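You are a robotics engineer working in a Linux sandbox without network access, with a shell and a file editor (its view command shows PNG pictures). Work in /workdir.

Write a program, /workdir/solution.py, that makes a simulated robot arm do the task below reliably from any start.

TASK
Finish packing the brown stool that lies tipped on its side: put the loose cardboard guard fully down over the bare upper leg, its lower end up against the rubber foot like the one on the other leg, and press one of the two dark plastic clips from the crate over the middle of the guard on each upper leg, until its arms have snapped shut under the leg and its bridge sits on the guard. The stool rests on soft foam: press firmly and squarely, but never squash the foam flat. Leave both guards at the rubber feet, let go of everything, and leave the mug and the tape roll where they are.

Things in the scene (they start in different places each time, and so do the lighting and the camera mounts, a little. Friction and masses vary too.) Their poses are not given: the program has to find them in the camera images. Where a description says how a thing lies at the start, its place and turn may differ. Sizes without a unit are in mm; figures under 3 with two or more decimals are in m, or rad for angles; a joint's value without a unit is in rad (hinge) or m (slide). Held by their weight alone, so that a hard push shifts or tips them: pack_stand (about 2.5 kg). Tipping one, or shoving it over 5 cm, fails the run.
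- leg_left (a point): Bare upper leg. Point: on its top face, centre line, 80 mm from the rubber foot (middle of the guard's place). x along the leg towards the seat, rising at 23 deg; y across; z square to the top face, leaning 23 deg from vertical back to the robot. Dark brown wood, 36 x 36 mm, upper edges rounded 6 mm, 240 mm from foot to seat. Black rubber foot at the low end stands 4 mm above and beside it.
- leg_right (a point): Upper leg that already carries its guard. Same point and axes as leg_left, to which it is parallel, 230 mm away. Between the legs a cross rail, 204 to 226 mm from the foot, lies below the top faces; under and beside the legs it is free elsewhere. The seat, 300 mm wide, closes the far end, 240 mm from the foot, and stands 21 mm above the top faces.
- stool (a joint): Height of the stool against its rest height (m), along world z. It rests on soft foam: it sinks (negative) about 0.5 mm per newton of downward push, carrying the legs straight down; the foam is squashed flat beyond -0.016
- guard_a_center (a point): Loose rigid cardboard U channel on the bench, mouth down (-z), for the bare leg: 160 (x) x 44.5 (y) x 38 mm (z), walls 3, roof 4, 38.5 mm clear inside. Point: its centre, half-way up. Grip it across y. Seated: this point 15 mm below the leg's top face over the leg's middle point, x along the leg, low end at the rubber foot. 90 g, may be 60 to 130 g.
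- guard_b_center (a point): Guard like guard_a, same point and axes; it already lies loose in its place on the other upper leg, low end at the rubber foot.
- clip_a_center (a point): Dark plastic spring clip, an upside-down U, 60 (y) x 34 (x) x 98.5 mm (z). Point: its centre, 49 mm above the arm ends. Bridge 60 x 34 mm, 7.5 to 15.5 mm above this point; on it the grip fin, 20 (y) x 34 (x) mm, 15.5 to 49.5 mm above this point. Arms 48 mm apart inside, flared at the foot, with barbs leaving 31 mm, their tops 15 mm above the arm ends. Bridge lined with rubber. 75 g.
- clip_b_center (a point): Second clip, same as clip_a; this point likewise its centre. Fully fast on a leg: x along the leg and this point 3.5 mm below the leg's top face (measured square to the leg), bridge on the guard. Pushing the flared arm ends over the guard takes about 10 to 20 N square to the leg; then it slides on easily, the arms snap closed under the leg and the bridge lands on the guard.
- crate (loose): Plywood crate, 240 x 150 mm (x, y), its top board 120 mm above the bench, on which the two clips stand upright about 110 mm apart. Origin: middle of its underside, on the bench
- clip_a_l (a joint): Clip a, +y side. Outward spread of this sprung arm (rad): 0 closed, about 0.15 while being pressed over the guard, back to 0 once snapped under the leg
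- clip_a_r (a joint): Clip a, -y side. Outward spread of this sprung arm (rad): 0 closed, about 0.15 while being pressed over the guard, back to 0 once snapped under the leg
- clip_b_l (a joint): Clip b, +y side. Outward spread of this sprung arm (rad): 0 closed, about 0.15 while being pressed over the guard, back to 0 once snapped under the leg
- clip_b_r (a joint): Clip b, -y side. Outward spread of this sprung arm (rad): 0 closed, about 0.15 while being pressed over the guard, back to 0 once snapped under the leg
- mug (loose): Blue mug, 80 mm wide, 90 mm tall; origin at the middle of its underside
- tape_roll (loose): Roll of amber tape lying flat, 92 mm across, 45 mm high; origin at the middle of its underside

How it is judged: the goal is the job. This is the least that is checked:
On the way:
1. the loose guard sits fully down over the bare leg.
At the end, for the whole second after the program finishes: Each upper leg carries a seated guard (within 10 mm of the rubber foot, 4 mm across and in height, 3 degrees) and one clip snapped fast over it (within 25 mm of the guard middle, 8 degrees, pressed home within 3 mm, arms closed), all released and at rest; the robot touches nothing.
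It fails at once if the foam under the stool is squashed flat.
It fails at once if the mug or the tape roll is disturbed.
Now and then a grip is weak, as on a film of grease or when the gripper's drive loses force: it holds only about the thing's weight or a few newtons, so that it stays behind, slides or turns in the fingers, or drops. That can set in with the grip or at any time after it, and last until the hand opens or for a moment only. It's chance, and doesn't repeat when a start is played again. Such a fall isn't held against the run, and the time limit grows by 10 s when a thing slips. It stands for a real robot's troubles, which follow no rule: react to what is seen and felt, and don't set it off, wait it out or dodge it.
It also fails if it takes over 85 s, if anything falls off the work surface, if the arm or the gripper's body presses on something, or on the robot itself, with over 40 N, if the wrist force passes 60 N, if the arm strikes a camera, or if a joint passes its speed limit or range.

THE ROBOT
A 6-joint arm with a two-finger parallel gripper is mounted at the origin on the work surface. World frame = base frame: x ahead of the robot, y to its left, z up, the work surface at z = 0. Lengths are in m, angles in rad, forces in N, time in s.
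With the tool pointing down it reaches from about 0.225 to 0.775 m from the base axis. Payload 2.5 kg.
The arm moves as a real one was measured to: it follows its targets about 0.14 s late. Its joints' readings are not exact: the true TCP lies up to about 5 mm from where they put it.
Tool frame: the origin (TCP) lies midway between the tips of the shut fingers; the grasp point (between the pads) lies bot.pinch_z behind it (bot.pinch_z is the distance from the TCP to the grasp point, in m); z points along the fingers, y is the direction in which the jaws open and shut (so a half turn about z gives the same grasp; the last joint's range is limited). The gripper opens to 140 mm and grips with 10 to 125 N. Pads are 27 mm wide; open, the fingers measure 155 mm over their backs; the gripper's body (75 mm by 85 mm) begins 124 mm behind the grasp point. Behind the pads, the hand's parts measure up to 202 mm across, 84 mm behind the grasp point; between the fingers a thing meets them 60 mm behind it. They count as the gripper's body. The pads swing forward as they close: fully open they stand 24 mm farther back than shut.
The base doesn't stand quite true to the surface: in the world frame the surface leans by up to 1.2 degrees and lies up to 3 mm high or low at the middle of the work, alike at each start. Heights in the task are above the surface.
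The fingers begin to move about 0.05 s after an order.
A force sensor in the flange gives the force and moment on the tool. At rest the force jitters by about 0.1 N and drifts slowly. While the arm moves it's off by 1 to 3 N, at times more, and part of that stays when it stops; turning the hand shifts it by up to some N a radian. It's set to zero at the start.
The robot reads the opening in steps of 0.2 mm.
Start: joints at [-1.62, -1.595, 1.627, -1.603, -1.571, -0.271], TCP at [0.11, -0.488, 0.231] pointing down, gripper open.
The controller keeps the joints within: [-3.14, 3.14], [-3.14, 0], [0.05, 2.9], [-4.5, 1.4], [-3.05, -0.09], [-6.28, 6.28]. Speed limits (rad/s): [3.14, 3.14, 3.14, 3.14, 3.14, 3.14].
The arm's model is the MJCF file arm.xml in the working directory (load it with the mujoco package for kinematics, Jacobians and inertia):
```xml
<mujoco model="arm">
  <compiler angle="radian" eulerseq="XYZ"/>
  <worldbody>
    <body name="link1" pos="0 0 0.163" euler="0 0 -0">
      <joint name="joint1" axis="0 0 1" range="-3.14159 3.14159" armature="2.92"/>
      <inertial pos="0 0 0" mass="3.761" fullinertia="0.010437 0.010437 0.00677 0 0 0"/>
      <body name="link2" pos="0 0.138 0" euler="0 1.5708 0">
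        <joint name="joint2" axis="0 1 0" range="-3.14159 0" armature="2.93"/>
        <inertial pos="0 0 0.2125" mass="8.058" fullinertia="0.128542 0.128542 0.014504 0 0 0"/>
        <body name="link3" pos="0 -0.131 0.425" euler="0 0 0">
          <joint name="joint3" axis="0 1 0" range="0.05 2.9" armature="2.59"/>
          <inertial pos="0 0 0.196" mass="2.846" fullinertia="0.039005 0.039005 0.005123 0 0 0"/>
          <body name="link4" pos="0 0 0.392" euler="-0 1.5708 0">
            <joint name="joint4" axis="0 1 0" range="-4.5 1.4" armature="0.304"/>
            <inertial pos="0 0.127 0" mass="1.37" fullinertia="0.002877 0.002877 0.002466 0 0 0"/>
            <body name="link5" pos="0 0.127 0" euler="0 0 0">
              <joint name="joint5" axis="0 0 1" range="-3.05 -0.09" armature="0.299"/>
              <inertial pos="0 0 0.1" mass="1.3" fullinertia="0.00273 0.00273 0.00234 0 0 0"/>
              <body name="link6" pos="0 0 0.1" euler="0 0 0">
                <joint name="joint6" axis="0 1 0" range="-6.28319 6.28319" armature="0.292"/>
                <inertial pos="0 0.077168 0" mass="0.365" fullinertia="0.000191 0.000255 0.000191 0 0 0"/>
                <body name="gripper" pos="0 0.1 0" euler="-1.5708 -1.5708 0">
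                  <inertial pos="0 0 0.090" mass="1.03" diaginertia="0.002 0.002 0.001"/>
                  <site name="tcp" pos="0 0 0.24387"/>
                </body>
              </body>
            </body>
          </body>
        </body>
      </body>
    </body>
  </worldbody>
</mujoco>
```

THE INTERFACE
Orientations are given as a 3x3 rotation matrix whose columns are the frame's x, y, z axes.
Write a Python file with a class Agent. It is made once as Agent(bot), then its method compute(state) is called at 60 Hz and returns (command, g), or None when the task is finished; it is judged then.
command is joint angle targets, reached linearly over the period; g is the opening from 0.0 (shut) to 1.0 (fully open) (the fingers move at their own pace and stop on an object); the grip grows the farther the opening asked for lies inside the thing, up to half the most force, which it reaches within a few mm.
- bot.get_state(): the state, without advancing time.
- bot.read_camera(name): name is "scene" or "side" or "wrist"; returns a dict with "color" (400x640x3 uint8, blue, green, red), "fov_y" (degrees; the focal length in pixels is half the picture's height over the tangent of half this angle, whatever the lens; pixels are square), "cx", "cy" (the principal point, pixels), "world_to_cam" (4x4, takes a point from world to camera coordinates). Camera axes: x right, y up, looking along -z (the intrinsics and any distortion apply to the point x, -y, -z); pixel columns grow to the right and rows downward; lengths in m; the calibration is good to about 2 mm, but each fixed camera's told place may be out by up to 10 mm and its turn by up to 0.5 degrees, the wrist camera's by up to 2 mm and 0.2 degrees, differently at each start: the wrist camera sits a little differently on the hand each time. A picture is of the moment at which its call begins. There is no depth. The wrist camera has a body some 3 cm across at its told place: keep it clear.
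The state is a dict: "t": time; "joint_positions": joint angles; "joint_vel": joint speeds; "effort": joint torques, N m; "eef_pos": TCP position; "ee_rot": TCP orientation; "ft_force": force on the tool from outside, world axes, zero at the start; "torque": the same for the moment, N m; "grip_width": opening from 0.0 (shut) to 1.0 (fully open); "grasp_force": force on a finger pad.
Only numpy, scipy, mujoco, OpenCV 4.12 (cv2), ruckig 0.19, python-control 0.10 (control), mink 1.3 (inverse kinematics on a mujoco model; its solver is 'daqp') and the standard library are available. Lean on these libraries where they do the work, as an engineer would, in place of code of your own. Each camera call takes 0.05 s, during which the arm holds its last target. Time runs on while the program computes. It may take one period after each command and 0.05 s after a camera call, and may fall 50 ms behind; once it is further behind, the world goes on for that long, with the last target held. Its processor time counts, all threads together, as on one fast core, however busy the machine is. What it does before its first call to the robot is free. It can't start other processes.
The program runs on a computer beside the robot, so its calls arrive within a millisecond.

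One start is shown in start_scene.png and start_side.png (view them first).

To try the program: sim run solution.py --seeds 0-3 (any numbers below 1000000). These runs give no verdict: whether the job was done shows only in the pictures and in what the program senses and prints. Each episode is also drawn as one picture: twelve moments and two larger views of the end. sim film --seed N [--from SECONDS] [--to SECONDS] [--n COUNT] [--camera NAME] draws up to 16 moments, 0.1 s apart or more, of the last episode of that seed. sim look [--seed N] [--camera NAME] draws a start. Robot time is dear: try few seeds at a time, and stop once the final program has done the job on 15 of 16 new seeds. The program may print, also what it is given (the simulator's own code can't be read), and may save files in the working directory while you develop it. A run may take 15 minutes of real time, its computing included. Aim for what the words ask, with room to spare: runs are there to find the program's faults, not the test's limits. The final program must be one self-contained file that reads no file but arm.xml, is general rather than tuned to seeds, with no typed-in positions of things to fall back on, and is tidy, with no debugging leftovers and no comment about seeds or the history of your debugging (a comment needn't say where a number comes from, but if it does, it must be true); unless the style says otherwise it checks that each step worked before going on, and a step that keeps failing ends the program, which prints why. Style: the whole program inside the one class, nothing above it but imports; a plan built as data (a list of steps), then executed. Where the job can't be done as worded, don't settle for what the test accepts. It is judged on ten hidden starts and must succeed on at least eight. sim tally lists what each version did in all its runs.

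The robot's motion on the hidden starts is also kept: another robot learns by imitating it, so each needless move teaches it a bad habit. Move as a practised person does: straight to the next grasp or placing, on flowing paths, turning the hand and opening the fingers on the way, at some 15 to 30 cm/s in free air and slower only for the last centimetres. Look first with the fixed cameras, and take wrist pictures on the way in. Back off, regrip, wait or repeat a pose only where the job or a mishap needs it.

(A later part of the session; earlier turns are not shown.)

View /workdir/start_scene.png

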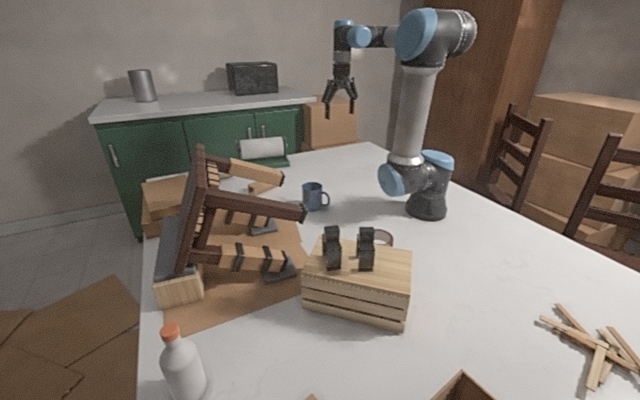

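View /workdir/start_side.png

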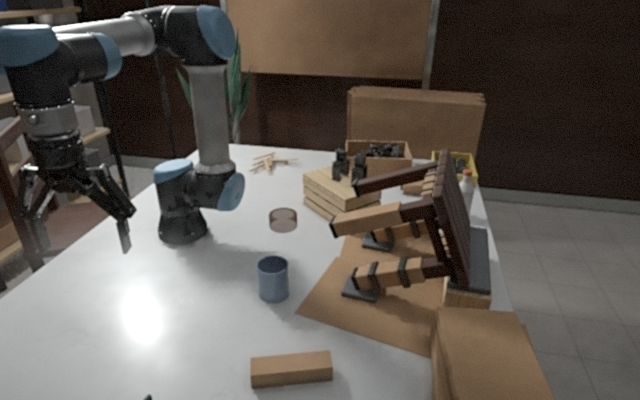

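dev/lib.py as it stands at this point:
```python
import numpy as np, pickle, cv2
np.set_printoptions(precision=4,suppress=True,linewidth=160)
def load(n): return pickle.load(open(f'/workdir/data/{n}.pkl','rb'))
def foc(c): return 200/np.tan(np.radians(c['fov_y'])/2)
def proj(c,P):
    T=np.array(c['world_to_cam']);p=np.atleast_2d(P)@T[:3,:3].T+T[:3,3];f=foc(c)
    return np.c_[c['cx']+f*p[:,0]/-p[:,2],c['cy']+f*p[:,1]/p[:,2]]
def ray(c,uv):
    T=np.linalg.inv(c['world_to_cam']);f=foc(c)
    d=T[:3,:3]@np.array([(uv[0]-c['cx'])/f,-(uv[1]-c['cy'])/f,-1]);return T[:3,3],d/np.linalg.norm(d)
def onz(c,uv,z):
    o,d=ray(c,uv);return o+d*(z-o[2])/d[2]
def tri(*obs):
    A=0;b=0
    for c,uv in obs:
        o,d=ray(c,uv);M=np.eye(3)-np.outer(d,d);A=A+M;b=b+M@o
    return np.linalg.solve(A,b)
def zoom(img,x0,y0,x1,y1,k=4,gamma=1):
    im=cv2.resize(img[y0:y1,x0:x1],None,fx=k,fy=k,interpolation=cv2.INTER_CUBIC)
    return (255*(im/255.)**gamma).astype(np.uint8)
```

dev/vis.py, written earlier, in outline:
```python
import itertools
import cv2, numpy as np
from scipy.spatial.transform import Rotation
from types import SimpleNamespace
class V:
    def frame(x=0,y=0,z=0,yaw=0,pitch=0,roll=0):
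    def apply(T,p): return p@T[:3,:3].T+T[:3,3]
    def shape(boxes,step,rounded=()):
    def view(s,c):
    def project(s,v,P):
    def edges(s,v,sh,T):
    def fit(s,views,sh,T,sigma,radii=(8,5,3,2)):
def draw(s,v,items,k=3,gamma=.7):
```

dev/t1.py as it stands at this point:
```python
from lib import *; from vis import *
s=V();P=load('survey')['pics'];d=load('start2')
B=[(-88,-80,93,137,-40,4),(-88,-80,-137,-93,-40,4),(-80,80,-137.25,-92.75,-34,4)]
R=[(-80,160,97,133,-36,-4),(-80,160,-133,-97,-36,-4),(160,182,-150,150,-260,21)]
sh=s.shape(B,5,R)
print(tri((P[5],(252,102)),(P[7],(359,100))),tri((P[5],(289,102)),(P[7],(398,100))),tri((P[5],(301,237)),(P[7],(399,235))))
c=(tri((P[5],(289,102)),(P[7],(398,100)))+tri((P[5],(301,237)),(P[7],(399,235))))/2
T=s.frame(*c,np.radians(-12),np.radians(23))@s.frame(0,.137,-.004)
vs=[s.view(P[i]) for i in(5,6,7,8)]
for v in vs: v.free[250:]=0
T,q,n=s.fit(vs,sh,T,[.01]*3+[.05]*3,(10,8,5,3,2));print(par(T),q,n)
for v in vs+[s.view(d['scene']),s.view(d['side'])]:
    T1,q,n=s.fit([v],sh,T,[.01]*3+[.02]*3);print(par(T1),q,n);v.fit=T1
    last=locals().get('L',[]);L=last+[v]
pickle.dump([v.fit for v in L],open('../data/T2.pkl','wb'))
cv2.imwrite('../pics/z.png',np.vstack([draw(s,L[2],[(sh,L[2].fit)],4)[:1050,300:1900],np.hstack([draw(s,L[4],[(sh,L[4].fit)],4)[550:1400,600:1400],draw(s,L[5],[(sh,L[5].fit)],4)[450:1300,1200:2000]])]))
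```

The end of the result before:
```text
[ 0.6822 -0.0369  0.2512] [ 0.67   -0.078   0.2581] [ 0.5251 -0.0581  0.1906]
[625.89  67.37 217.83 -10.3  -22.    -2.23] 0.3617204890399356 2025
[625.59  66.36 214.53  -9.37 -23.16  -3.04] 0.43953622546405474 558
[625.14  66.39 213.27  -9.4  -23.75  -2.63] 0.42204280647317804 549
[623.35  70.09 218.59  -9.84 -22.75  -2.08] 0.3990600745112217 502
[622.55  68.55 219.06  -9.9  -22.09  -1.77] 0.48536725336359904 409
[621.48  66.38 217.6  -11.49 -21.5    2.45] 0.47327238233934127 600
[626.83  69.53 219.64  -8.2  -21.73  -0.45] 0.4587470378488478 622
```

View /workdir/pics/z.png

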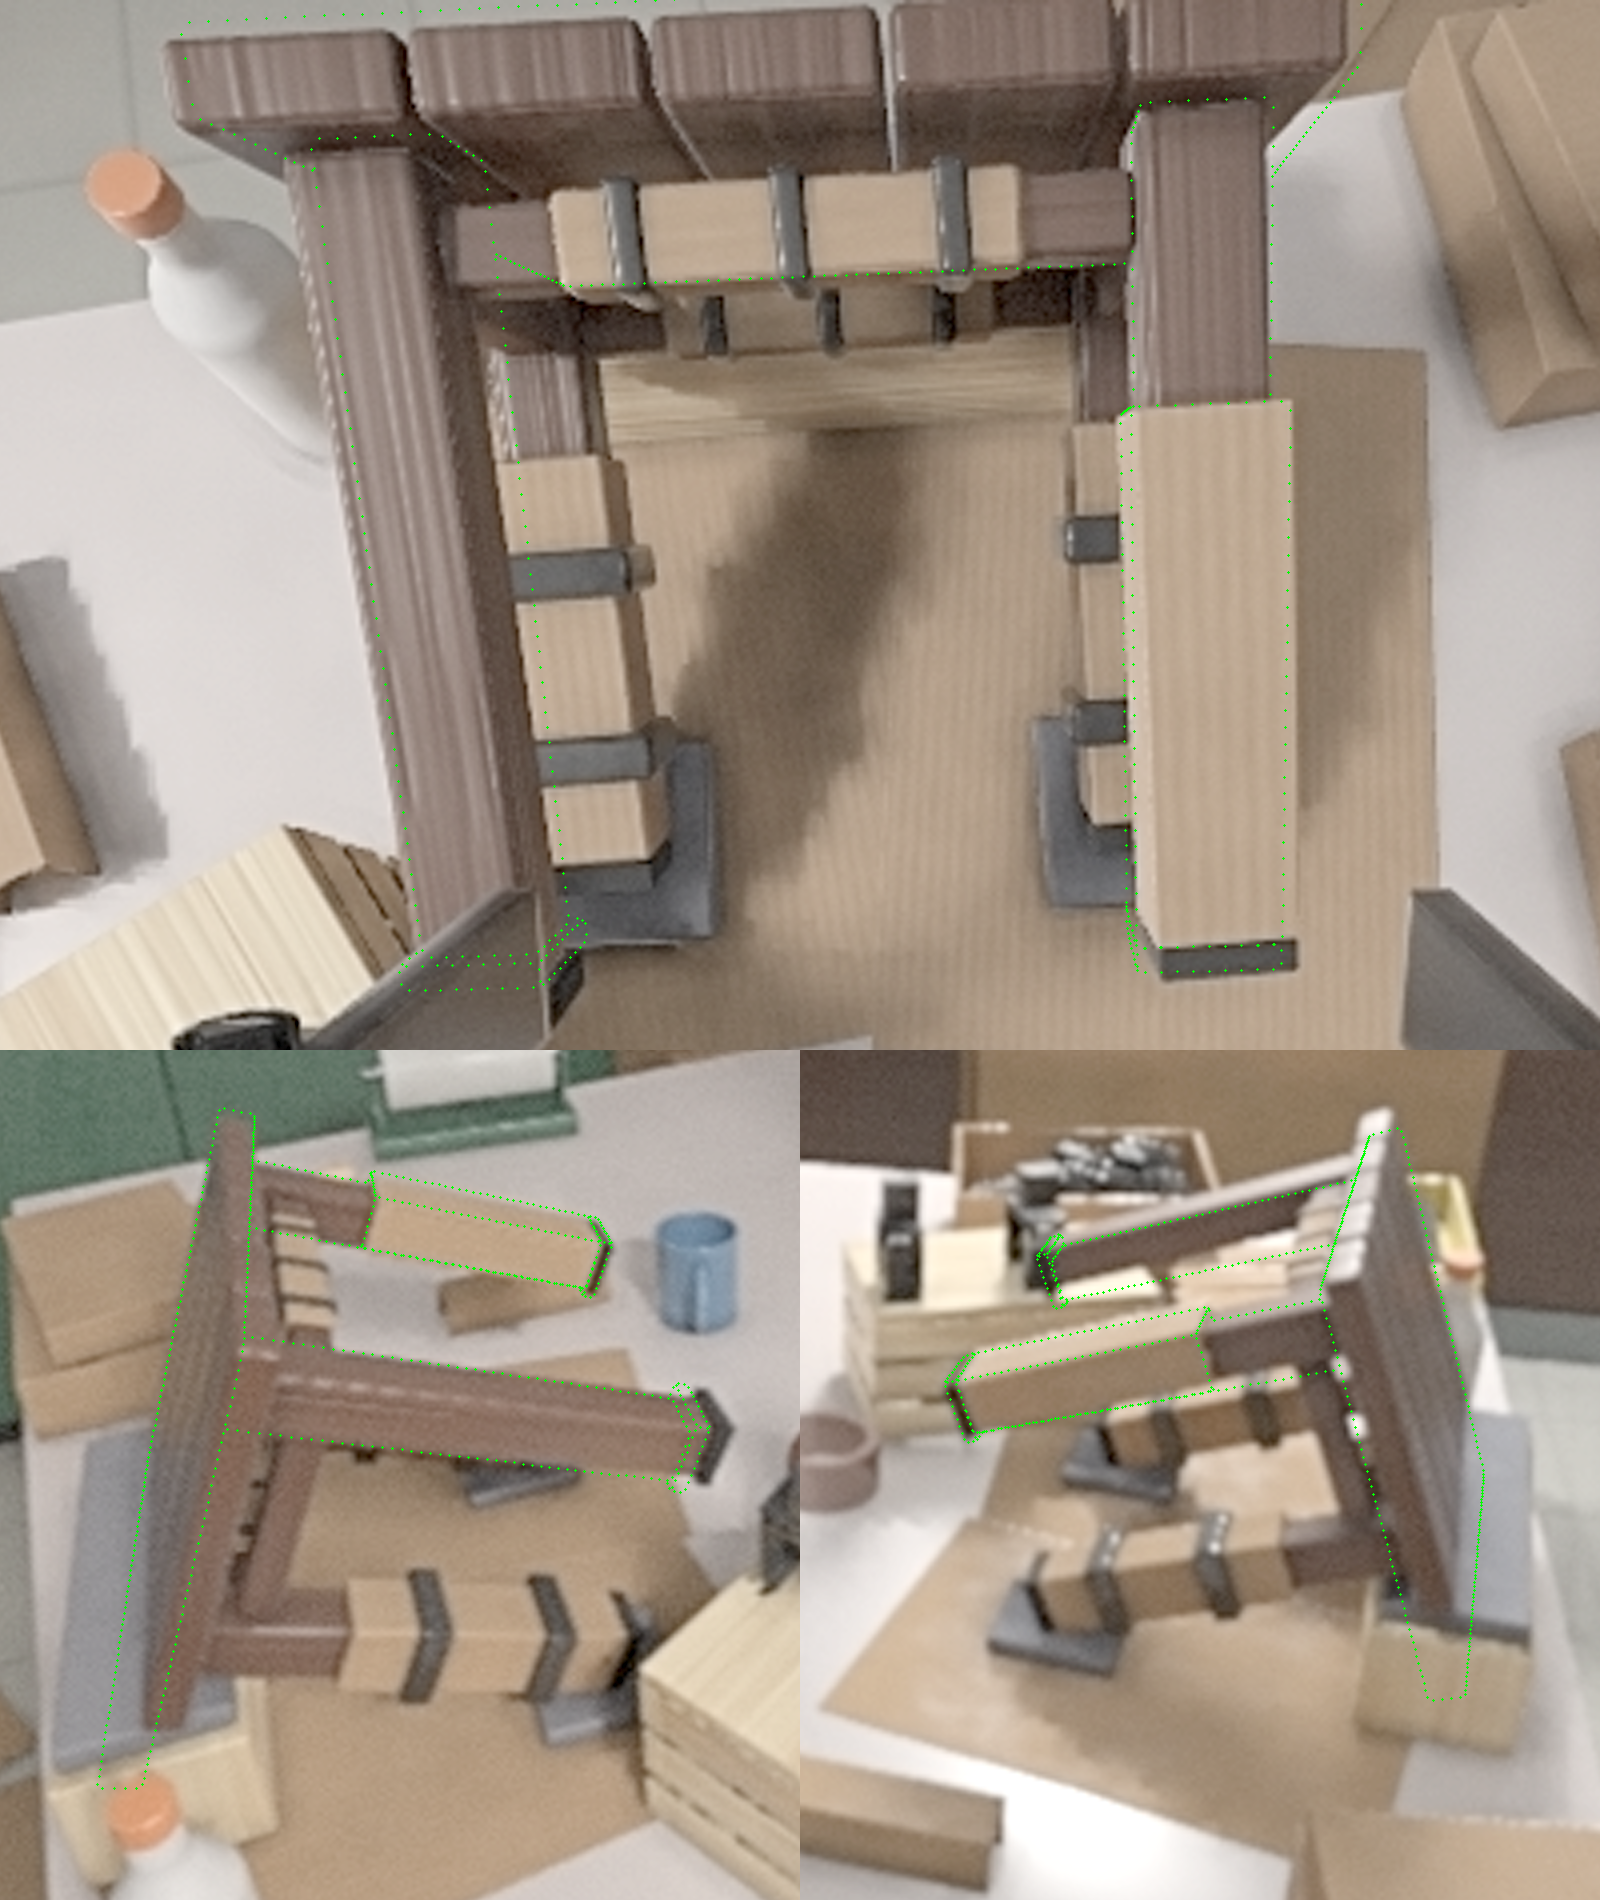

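```bash
cd /workdir/dev; cat > t1.py <<'E'
from lib import *; from vis import *
from scipy.optimize import least_squares
s=V();P=load('survey')['pics'];d=load('start2')
v=s.view(P[7])
uv=(np.array([(1132,406),(1293,401),(1158,946),(1297,940),(176,124),(1345,67)])+[300,0]+.5)/4-.5
X=np.array([(80,-92.75,4),(80,-137.25,4),(-80,-92.75,4),(-80,-137.25,4),(160,150,20),(160,-150,20)])/1e3
r=least_squares(lambda p:(s.project(v,s.apply(s.frame(*p),X))-uv).ravel(),[.62,.06,.22,-.2,.4,0]);T=s.frame(*r.x);print(par(T),r.fun)
B=[(-90,-80,93,137,-40,4),(-90,-80,-137,-93,-40,4),(-80,80,-137.25,-92.75,-34,4),(160,182,-150,150,-229,21)]
R=[(-80,160,97,133,-36,-4),(-80,160,-133,-97,-36,-4)]
sh=s.shape(B,5,R)
vs=[s.view(P[i]) for i in(5,6,7,8)]
for v in vs: v.free[250:]=0
T,q,n=s.fit(vs,sh,T,[.01]*3+[.05]*3,(5,3,2));print(par(T),q,n)
L=vs+[s.view(d['scene']),s.view(d['side'])]
for v in L:
    T1,q,n=s.fit([v],sh,T,[.01]*3+[.02]*3,(5,5,3,2));print(par(T1),q,n);v.fit=T1
pickle.dump([v.fit for v in L],open('../data/T2.pkl','wb'))
cv2.imwrite('../pics/z.png',np.vstack([draw(s,L[2],[(sh,L[2].fit)],4)[:1050,300:1900],np.hstack([draw(s,L[4],[(sh,L[4].fit)],4)[550:1400,600:1400],draw(s,L[5],[(sh,L[5].fit)],4)[450:1300,1200:2000]])]))
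def on(v,c,px,off,ax,val):
    o,dd=ray(c,(np.array(px)+off+.5)/4-.5);Ti=np.linalg.inv(v.fit);o=s.apply(Ti,o);dd=Ti[:3,:3]@dd
    return ((o+dd*(val/1e3-o[ax])/dd[ax])*1e3).round(1)
for px,y in(((145,1725),150),((180,1728),150),((350,1622),137),((340,1682),137),((412,1625),138),((445,1625),138),((535,1625),138),((572,1625),138),((215,1625),133),((205,1668),133)): print(px,on(L[4],d['scene'],px,(600,550-1050),1,y))
for px,y in(((1420,1612),-150),((1452,1603),-150),((1283,1553),-137),((1298,1592),-137),((1040,1575),-137),((1055,1625),-137)): print(px,on(L[5],d['side'],px,(400,450-1050),1,y))
for px,y in(((608,457),93),((650,862),93),((652,888),93),((625,548),92),((628,595),92),((645,735),92),((648,777),92)): print(px,on(L[2],P[7],px,(300,0),1,y))
E
python t1.py
```

View /workdir/pics/z.png

```text
[618.59  67.81 223.93  -8.3  -20.37   1.58] [ 0.383  -0.1087 -0.9802 -1.0808 -0.7794  0.7014  0.5383 -0.4447 -0.0504  0.2593  0.8087  0.6045]
[617.88  67.57 224.75  -7.86 -20.9    1.77] 0.5768587242724078 2090
[619.18  67.62 223.61  -7.84 -21.51   1.76] 0.6849104360216273 604
[617.88  68.05 224.5   -7.58 -21.56   2.12] 0.6621033956186172 494
[617.29  66.89 223.22  -8.03 -21.66   1.95] 0.6266552290974158 532
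[616.82  67.21 223.54  -8.69 -21.36   1.94] 0.6440889938616775 454
[613.89  65.16 213.14  -7.8  -21.96   2.18] 0.6254078728169042 734
[623.3   72.57 226.48  -7.26 -21.85   2.17] 0.6669499810434522 729
(145, 1725) [ 182.9  150.  -203.8]
(180, 1728) [ 165.7  150.  -206.4]
(350, 1622) [  90.7  137.  -145.3]
(340, 1682) [  86.4  137.  -187.9]
(412, 1625) [  56.9  138.  -145.7]
(445, 1625) [  38.2  138.  -145.3]
(535, 1625) [ -15.  138. -144.]
(572, 1625) [ -38.   138.  -143.5]
(215, 1625) [ 158.   133.  -152.5]
(205, 1668) [ 157.7  133.  -181.7]
(1420, 1612) [ 164.3 -150.  -206.6]
(1452, 1603) [ 184.3 -150.  -202.8]
(1283, 1553) [  89.5 -137.  -158.8]
(1298, 1592) [  91.4 -137.  -189.2]
(1040, 1575) [ -73.8 -137.  -149.8]
(1055, 1625) [ -76.5 -137.  -190.8]
(608, 457) [  86.7   93.  -166. ]
(650, 862) [ -79.    93.  -153.7]
(652, 888) [ -89.8   93.  -151.7]
(625, 548) [  50.4   92.  -172.7]
(628, 595) [  31.3   92.  -167.8]
(645, 735) [ -27.4   92.  -168.4]
(648, 777) [ -44.8   92.  -164.6]
```

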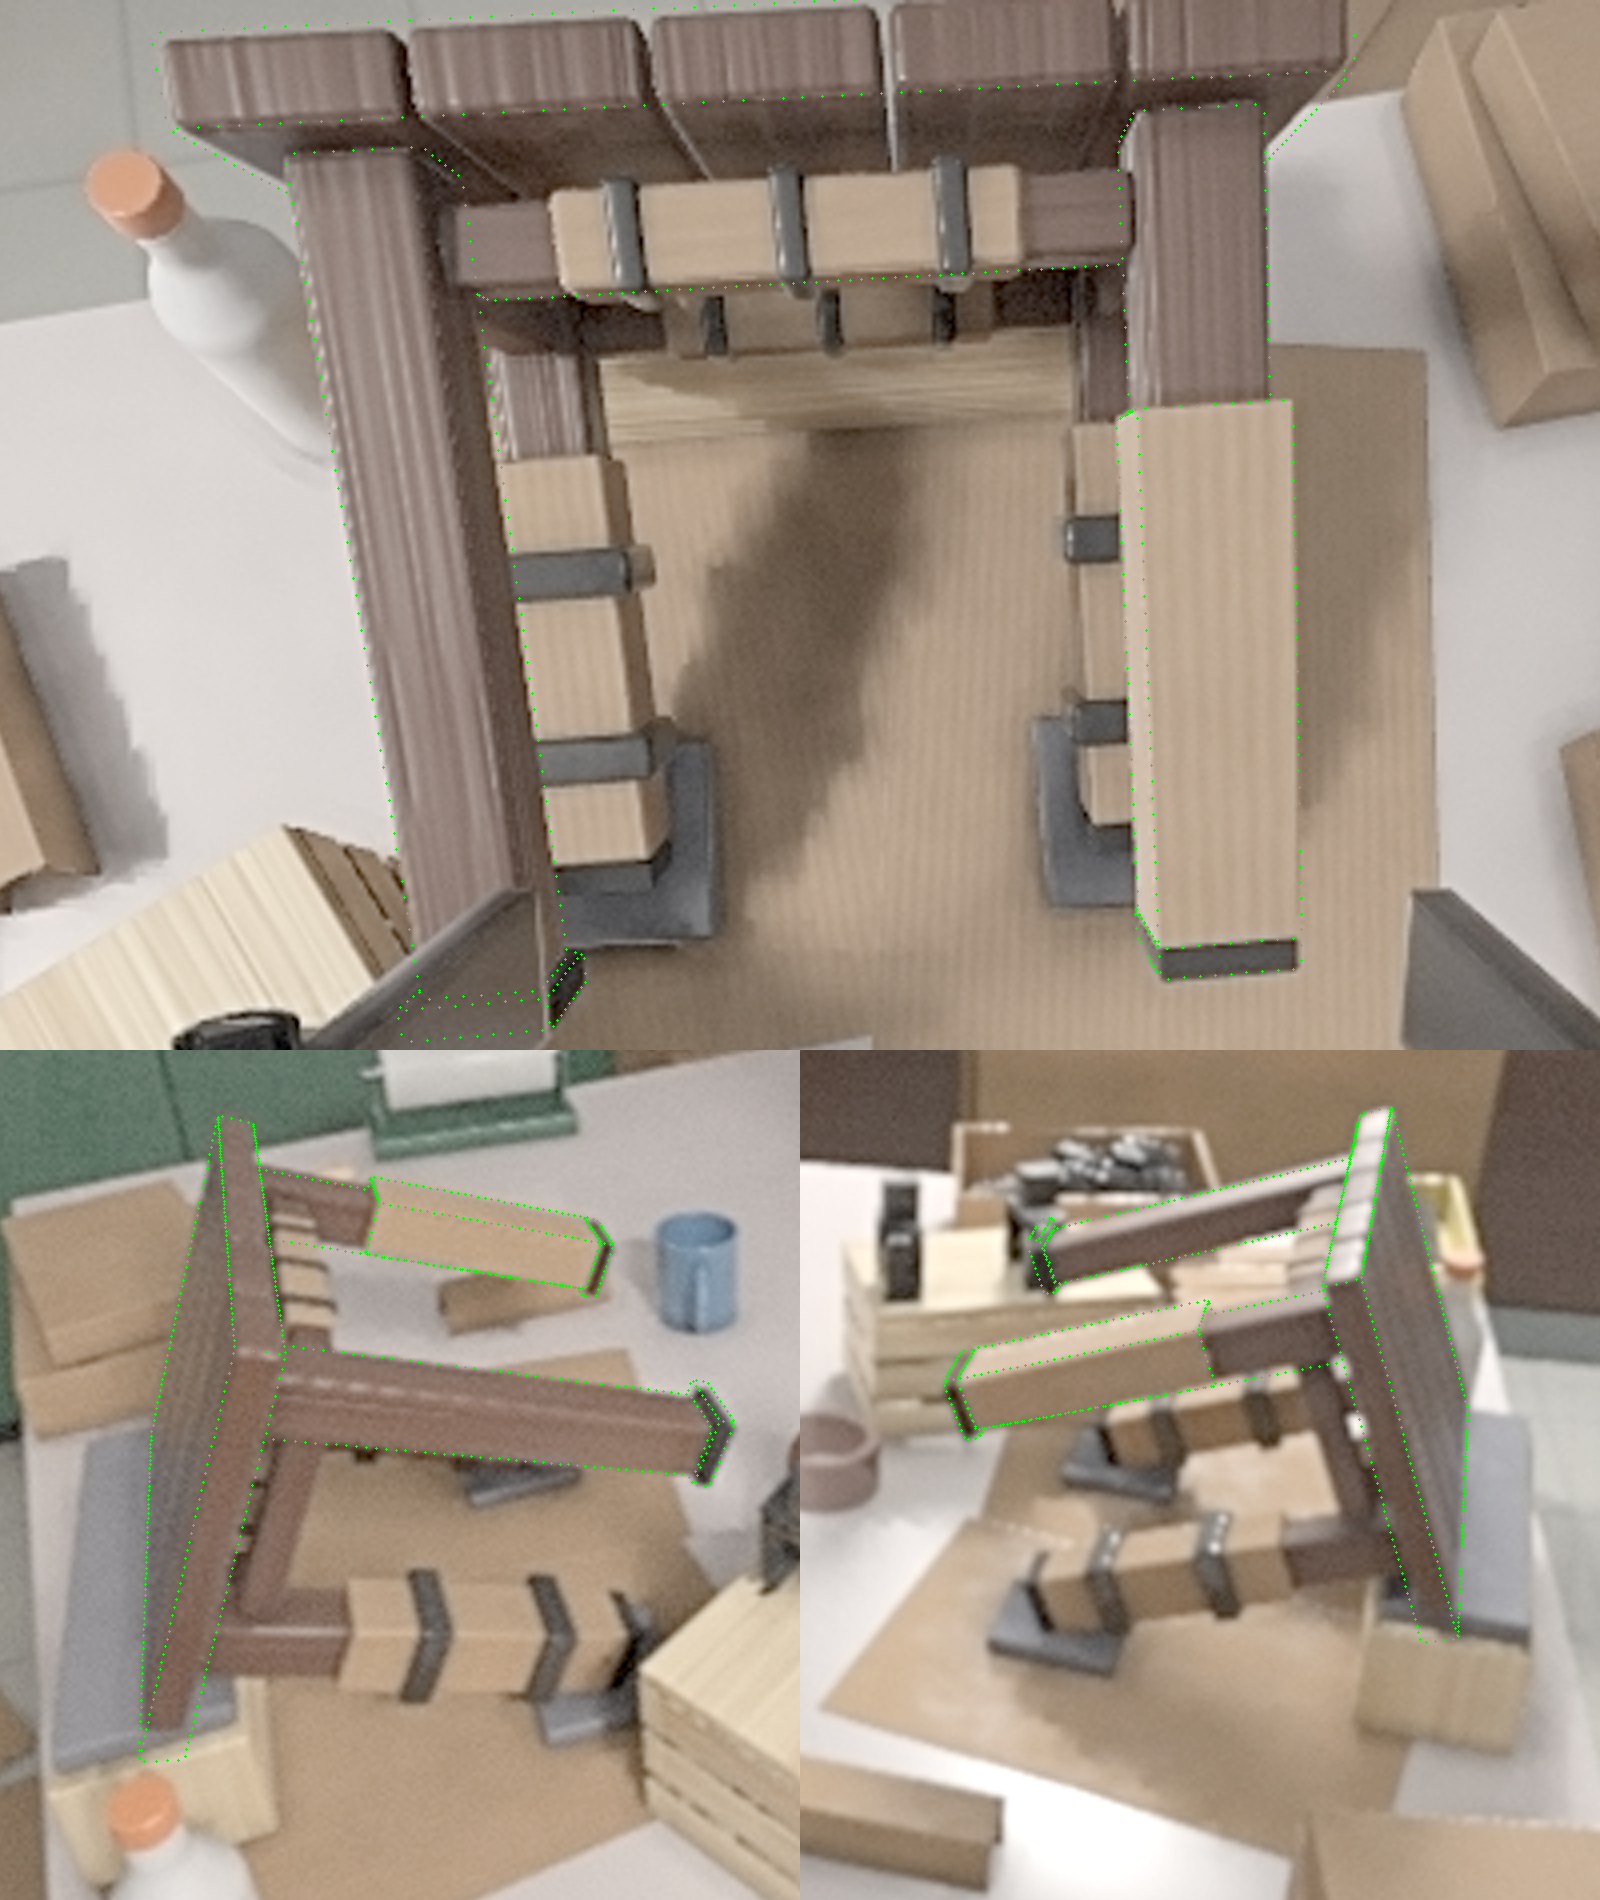

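```bash
cd /workdir/dev; python - <<'E'
from lib import *
rows=[]
for sd,n in((10,'side'),(8,'side'),(6,'side'),(0,'side'),(8,'scene'),(4,'scene')):
    im=load(f'start{sd}')[n]['color'];L=np.log(cv2.GaussianBlur(im,(0,0),1).astype(np.float32)+5)
    w=L[...,2]-L[...,0];g=L[...,2]-L[...,1]
    m=(L.min(2)>np.percentile(L.min(2),75));w0=np.median(w[m]);g0=np.median(g[m]);print(w0,g0)
    w-=w0;g-=g0
    f=lambda a,lo,hi:cv2.applyColorMap(np.clip((a-lo)/(hi-lo)*255,0,255).astype(np.uint8),cv2.COLORMAP_JET)
    rows.append(np.hstack([x[110:,120:560] for x in(im,f(w,0,.8),f(np.where(w>.08,g/(w+1e-6),0),0,1))]))
cv2.imwrite('../pics/z.png',np.vstack(rows))
P=load('survey')['pics']
cv2.imwrite('../pics/z2.png',np.vstack([np.hstack([zoom(P[11]['color'],240,120,420,290,5,.5),zoom(P[12]['color'],190,150,370,320,5,.5)]),np.hstack([zoom(P[9]['color'],90,120,270,290,5,.5),zoom(P[9]['color'],230,190,410,360,5,.5)])]))
E
```

View /workdir/pics/z.png

View /workdir/pics/z2.png

```text
-0.004576683 -0.02173996
0.04103136 0.023530483
0.0053048134 -0.004090309
0.045205116 0.005194664
0.0664897 0.028987408
0.076283455 0.02010107
```

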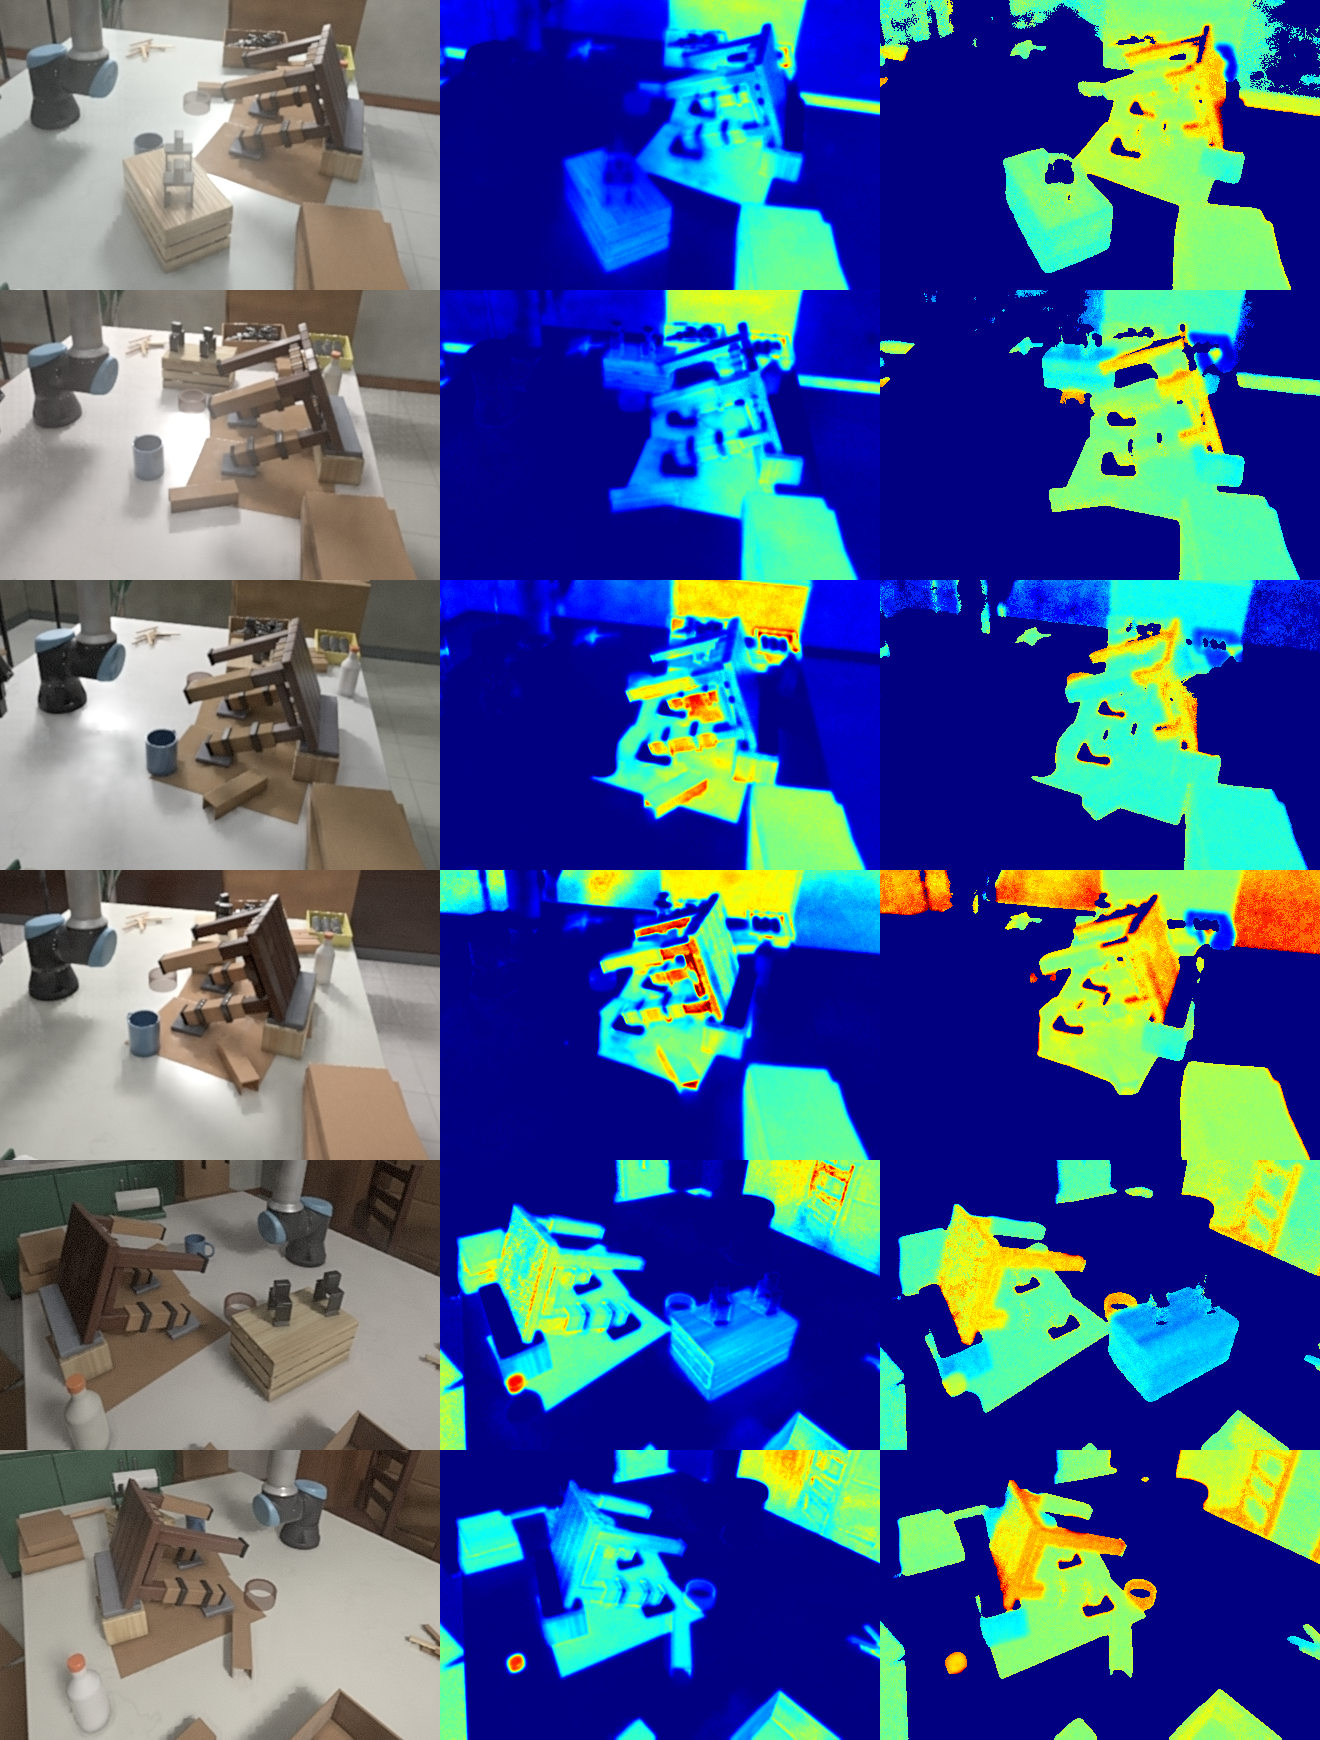

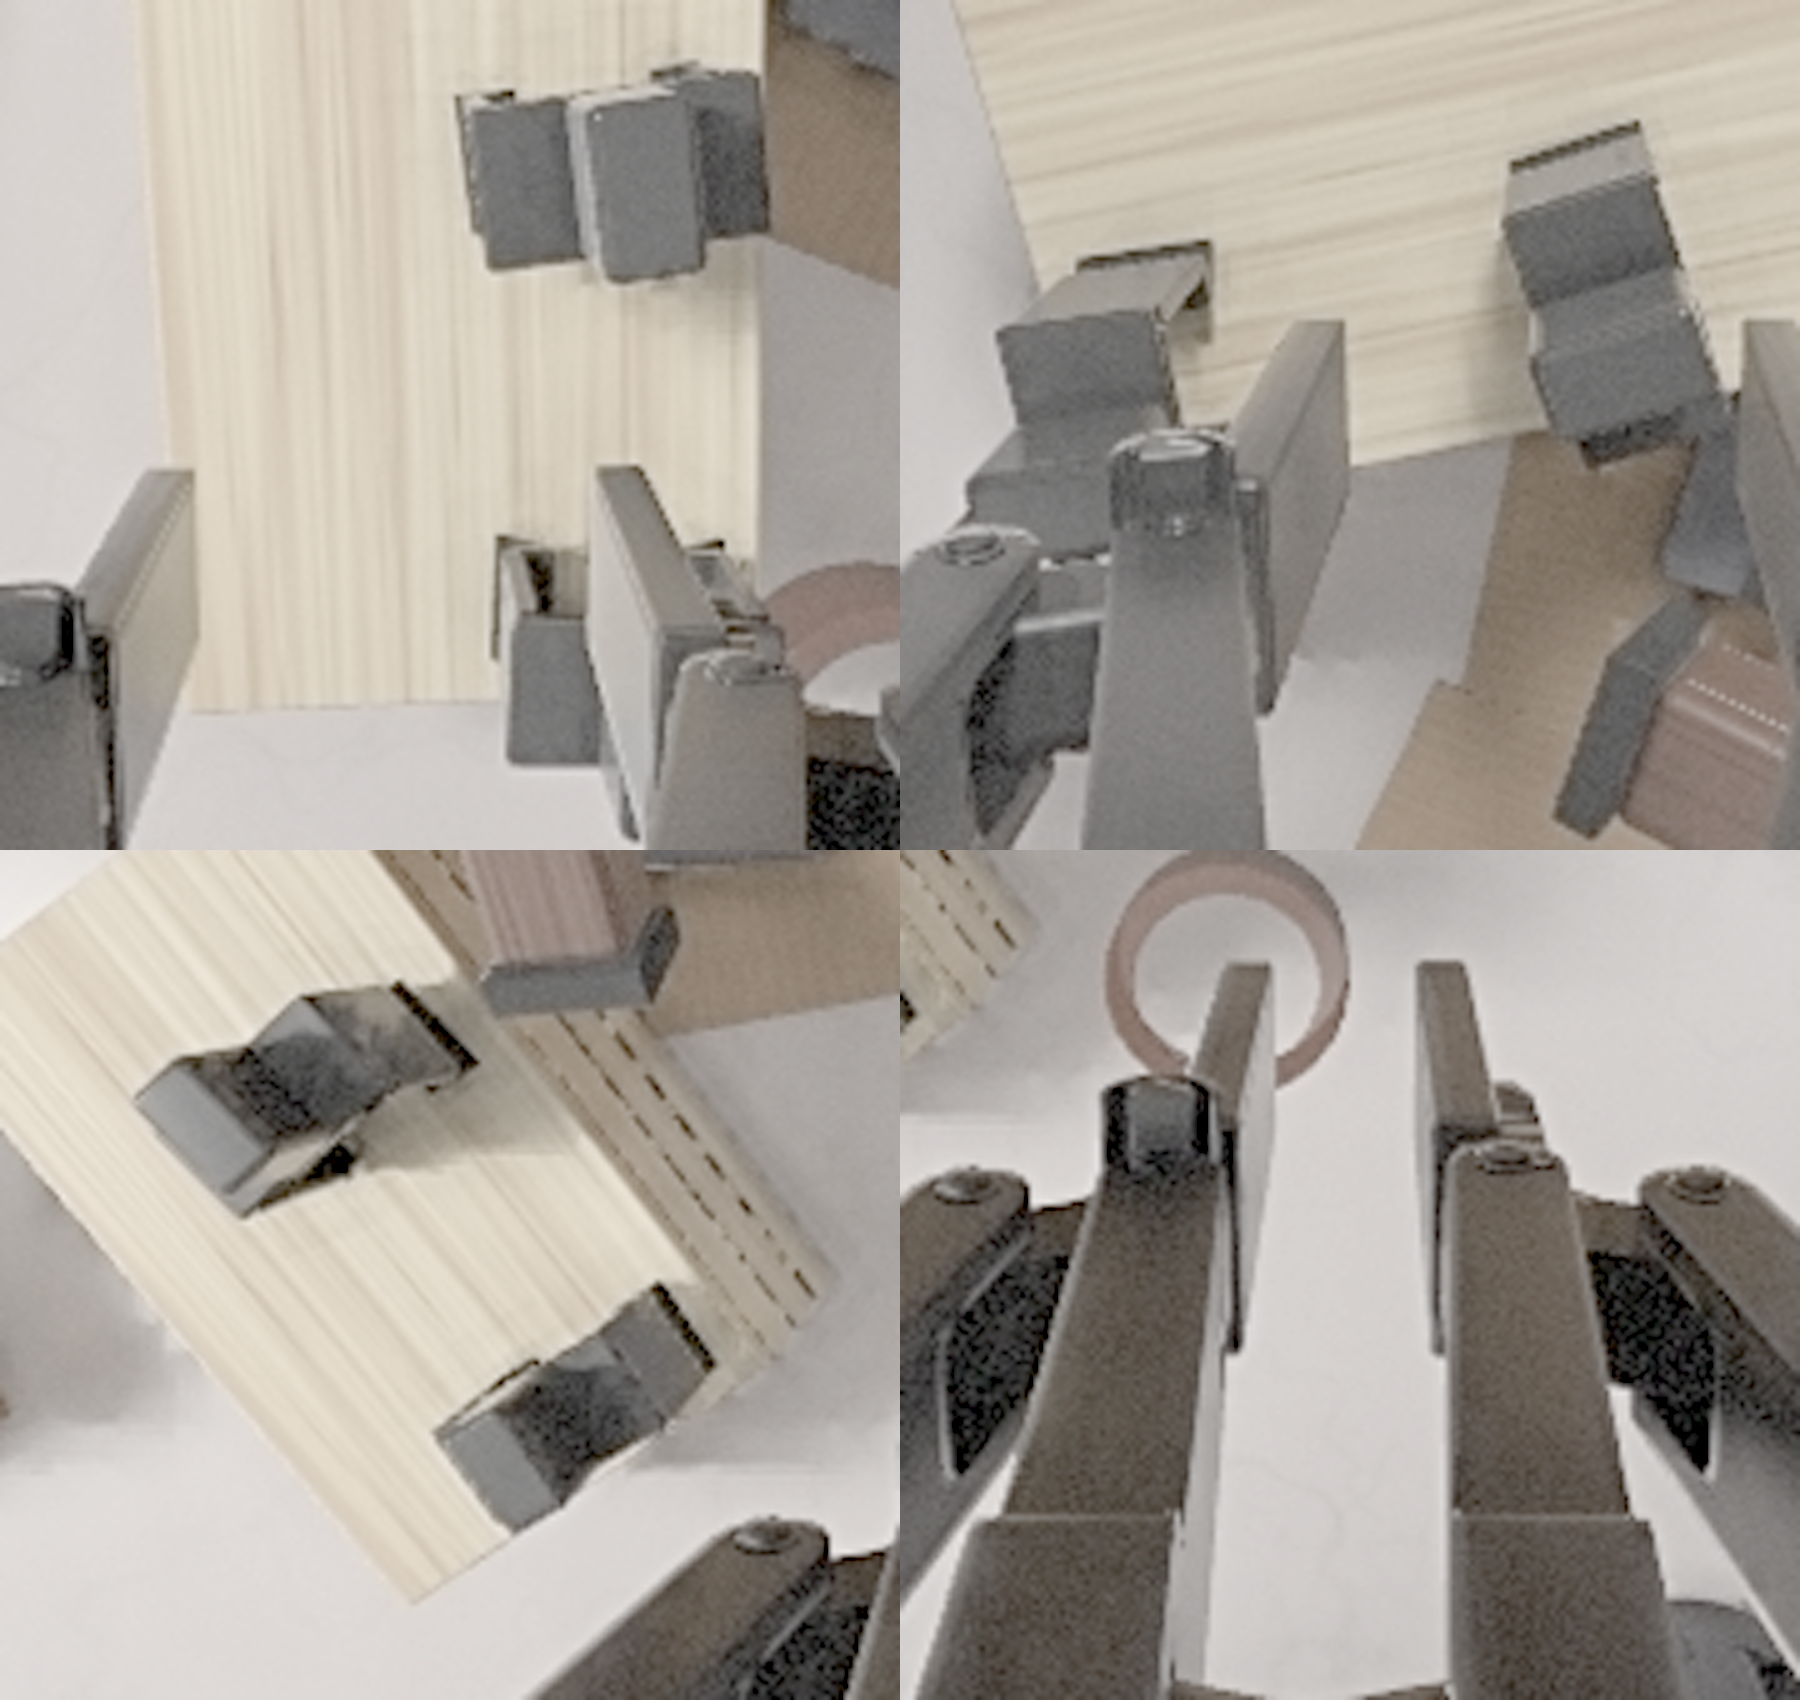

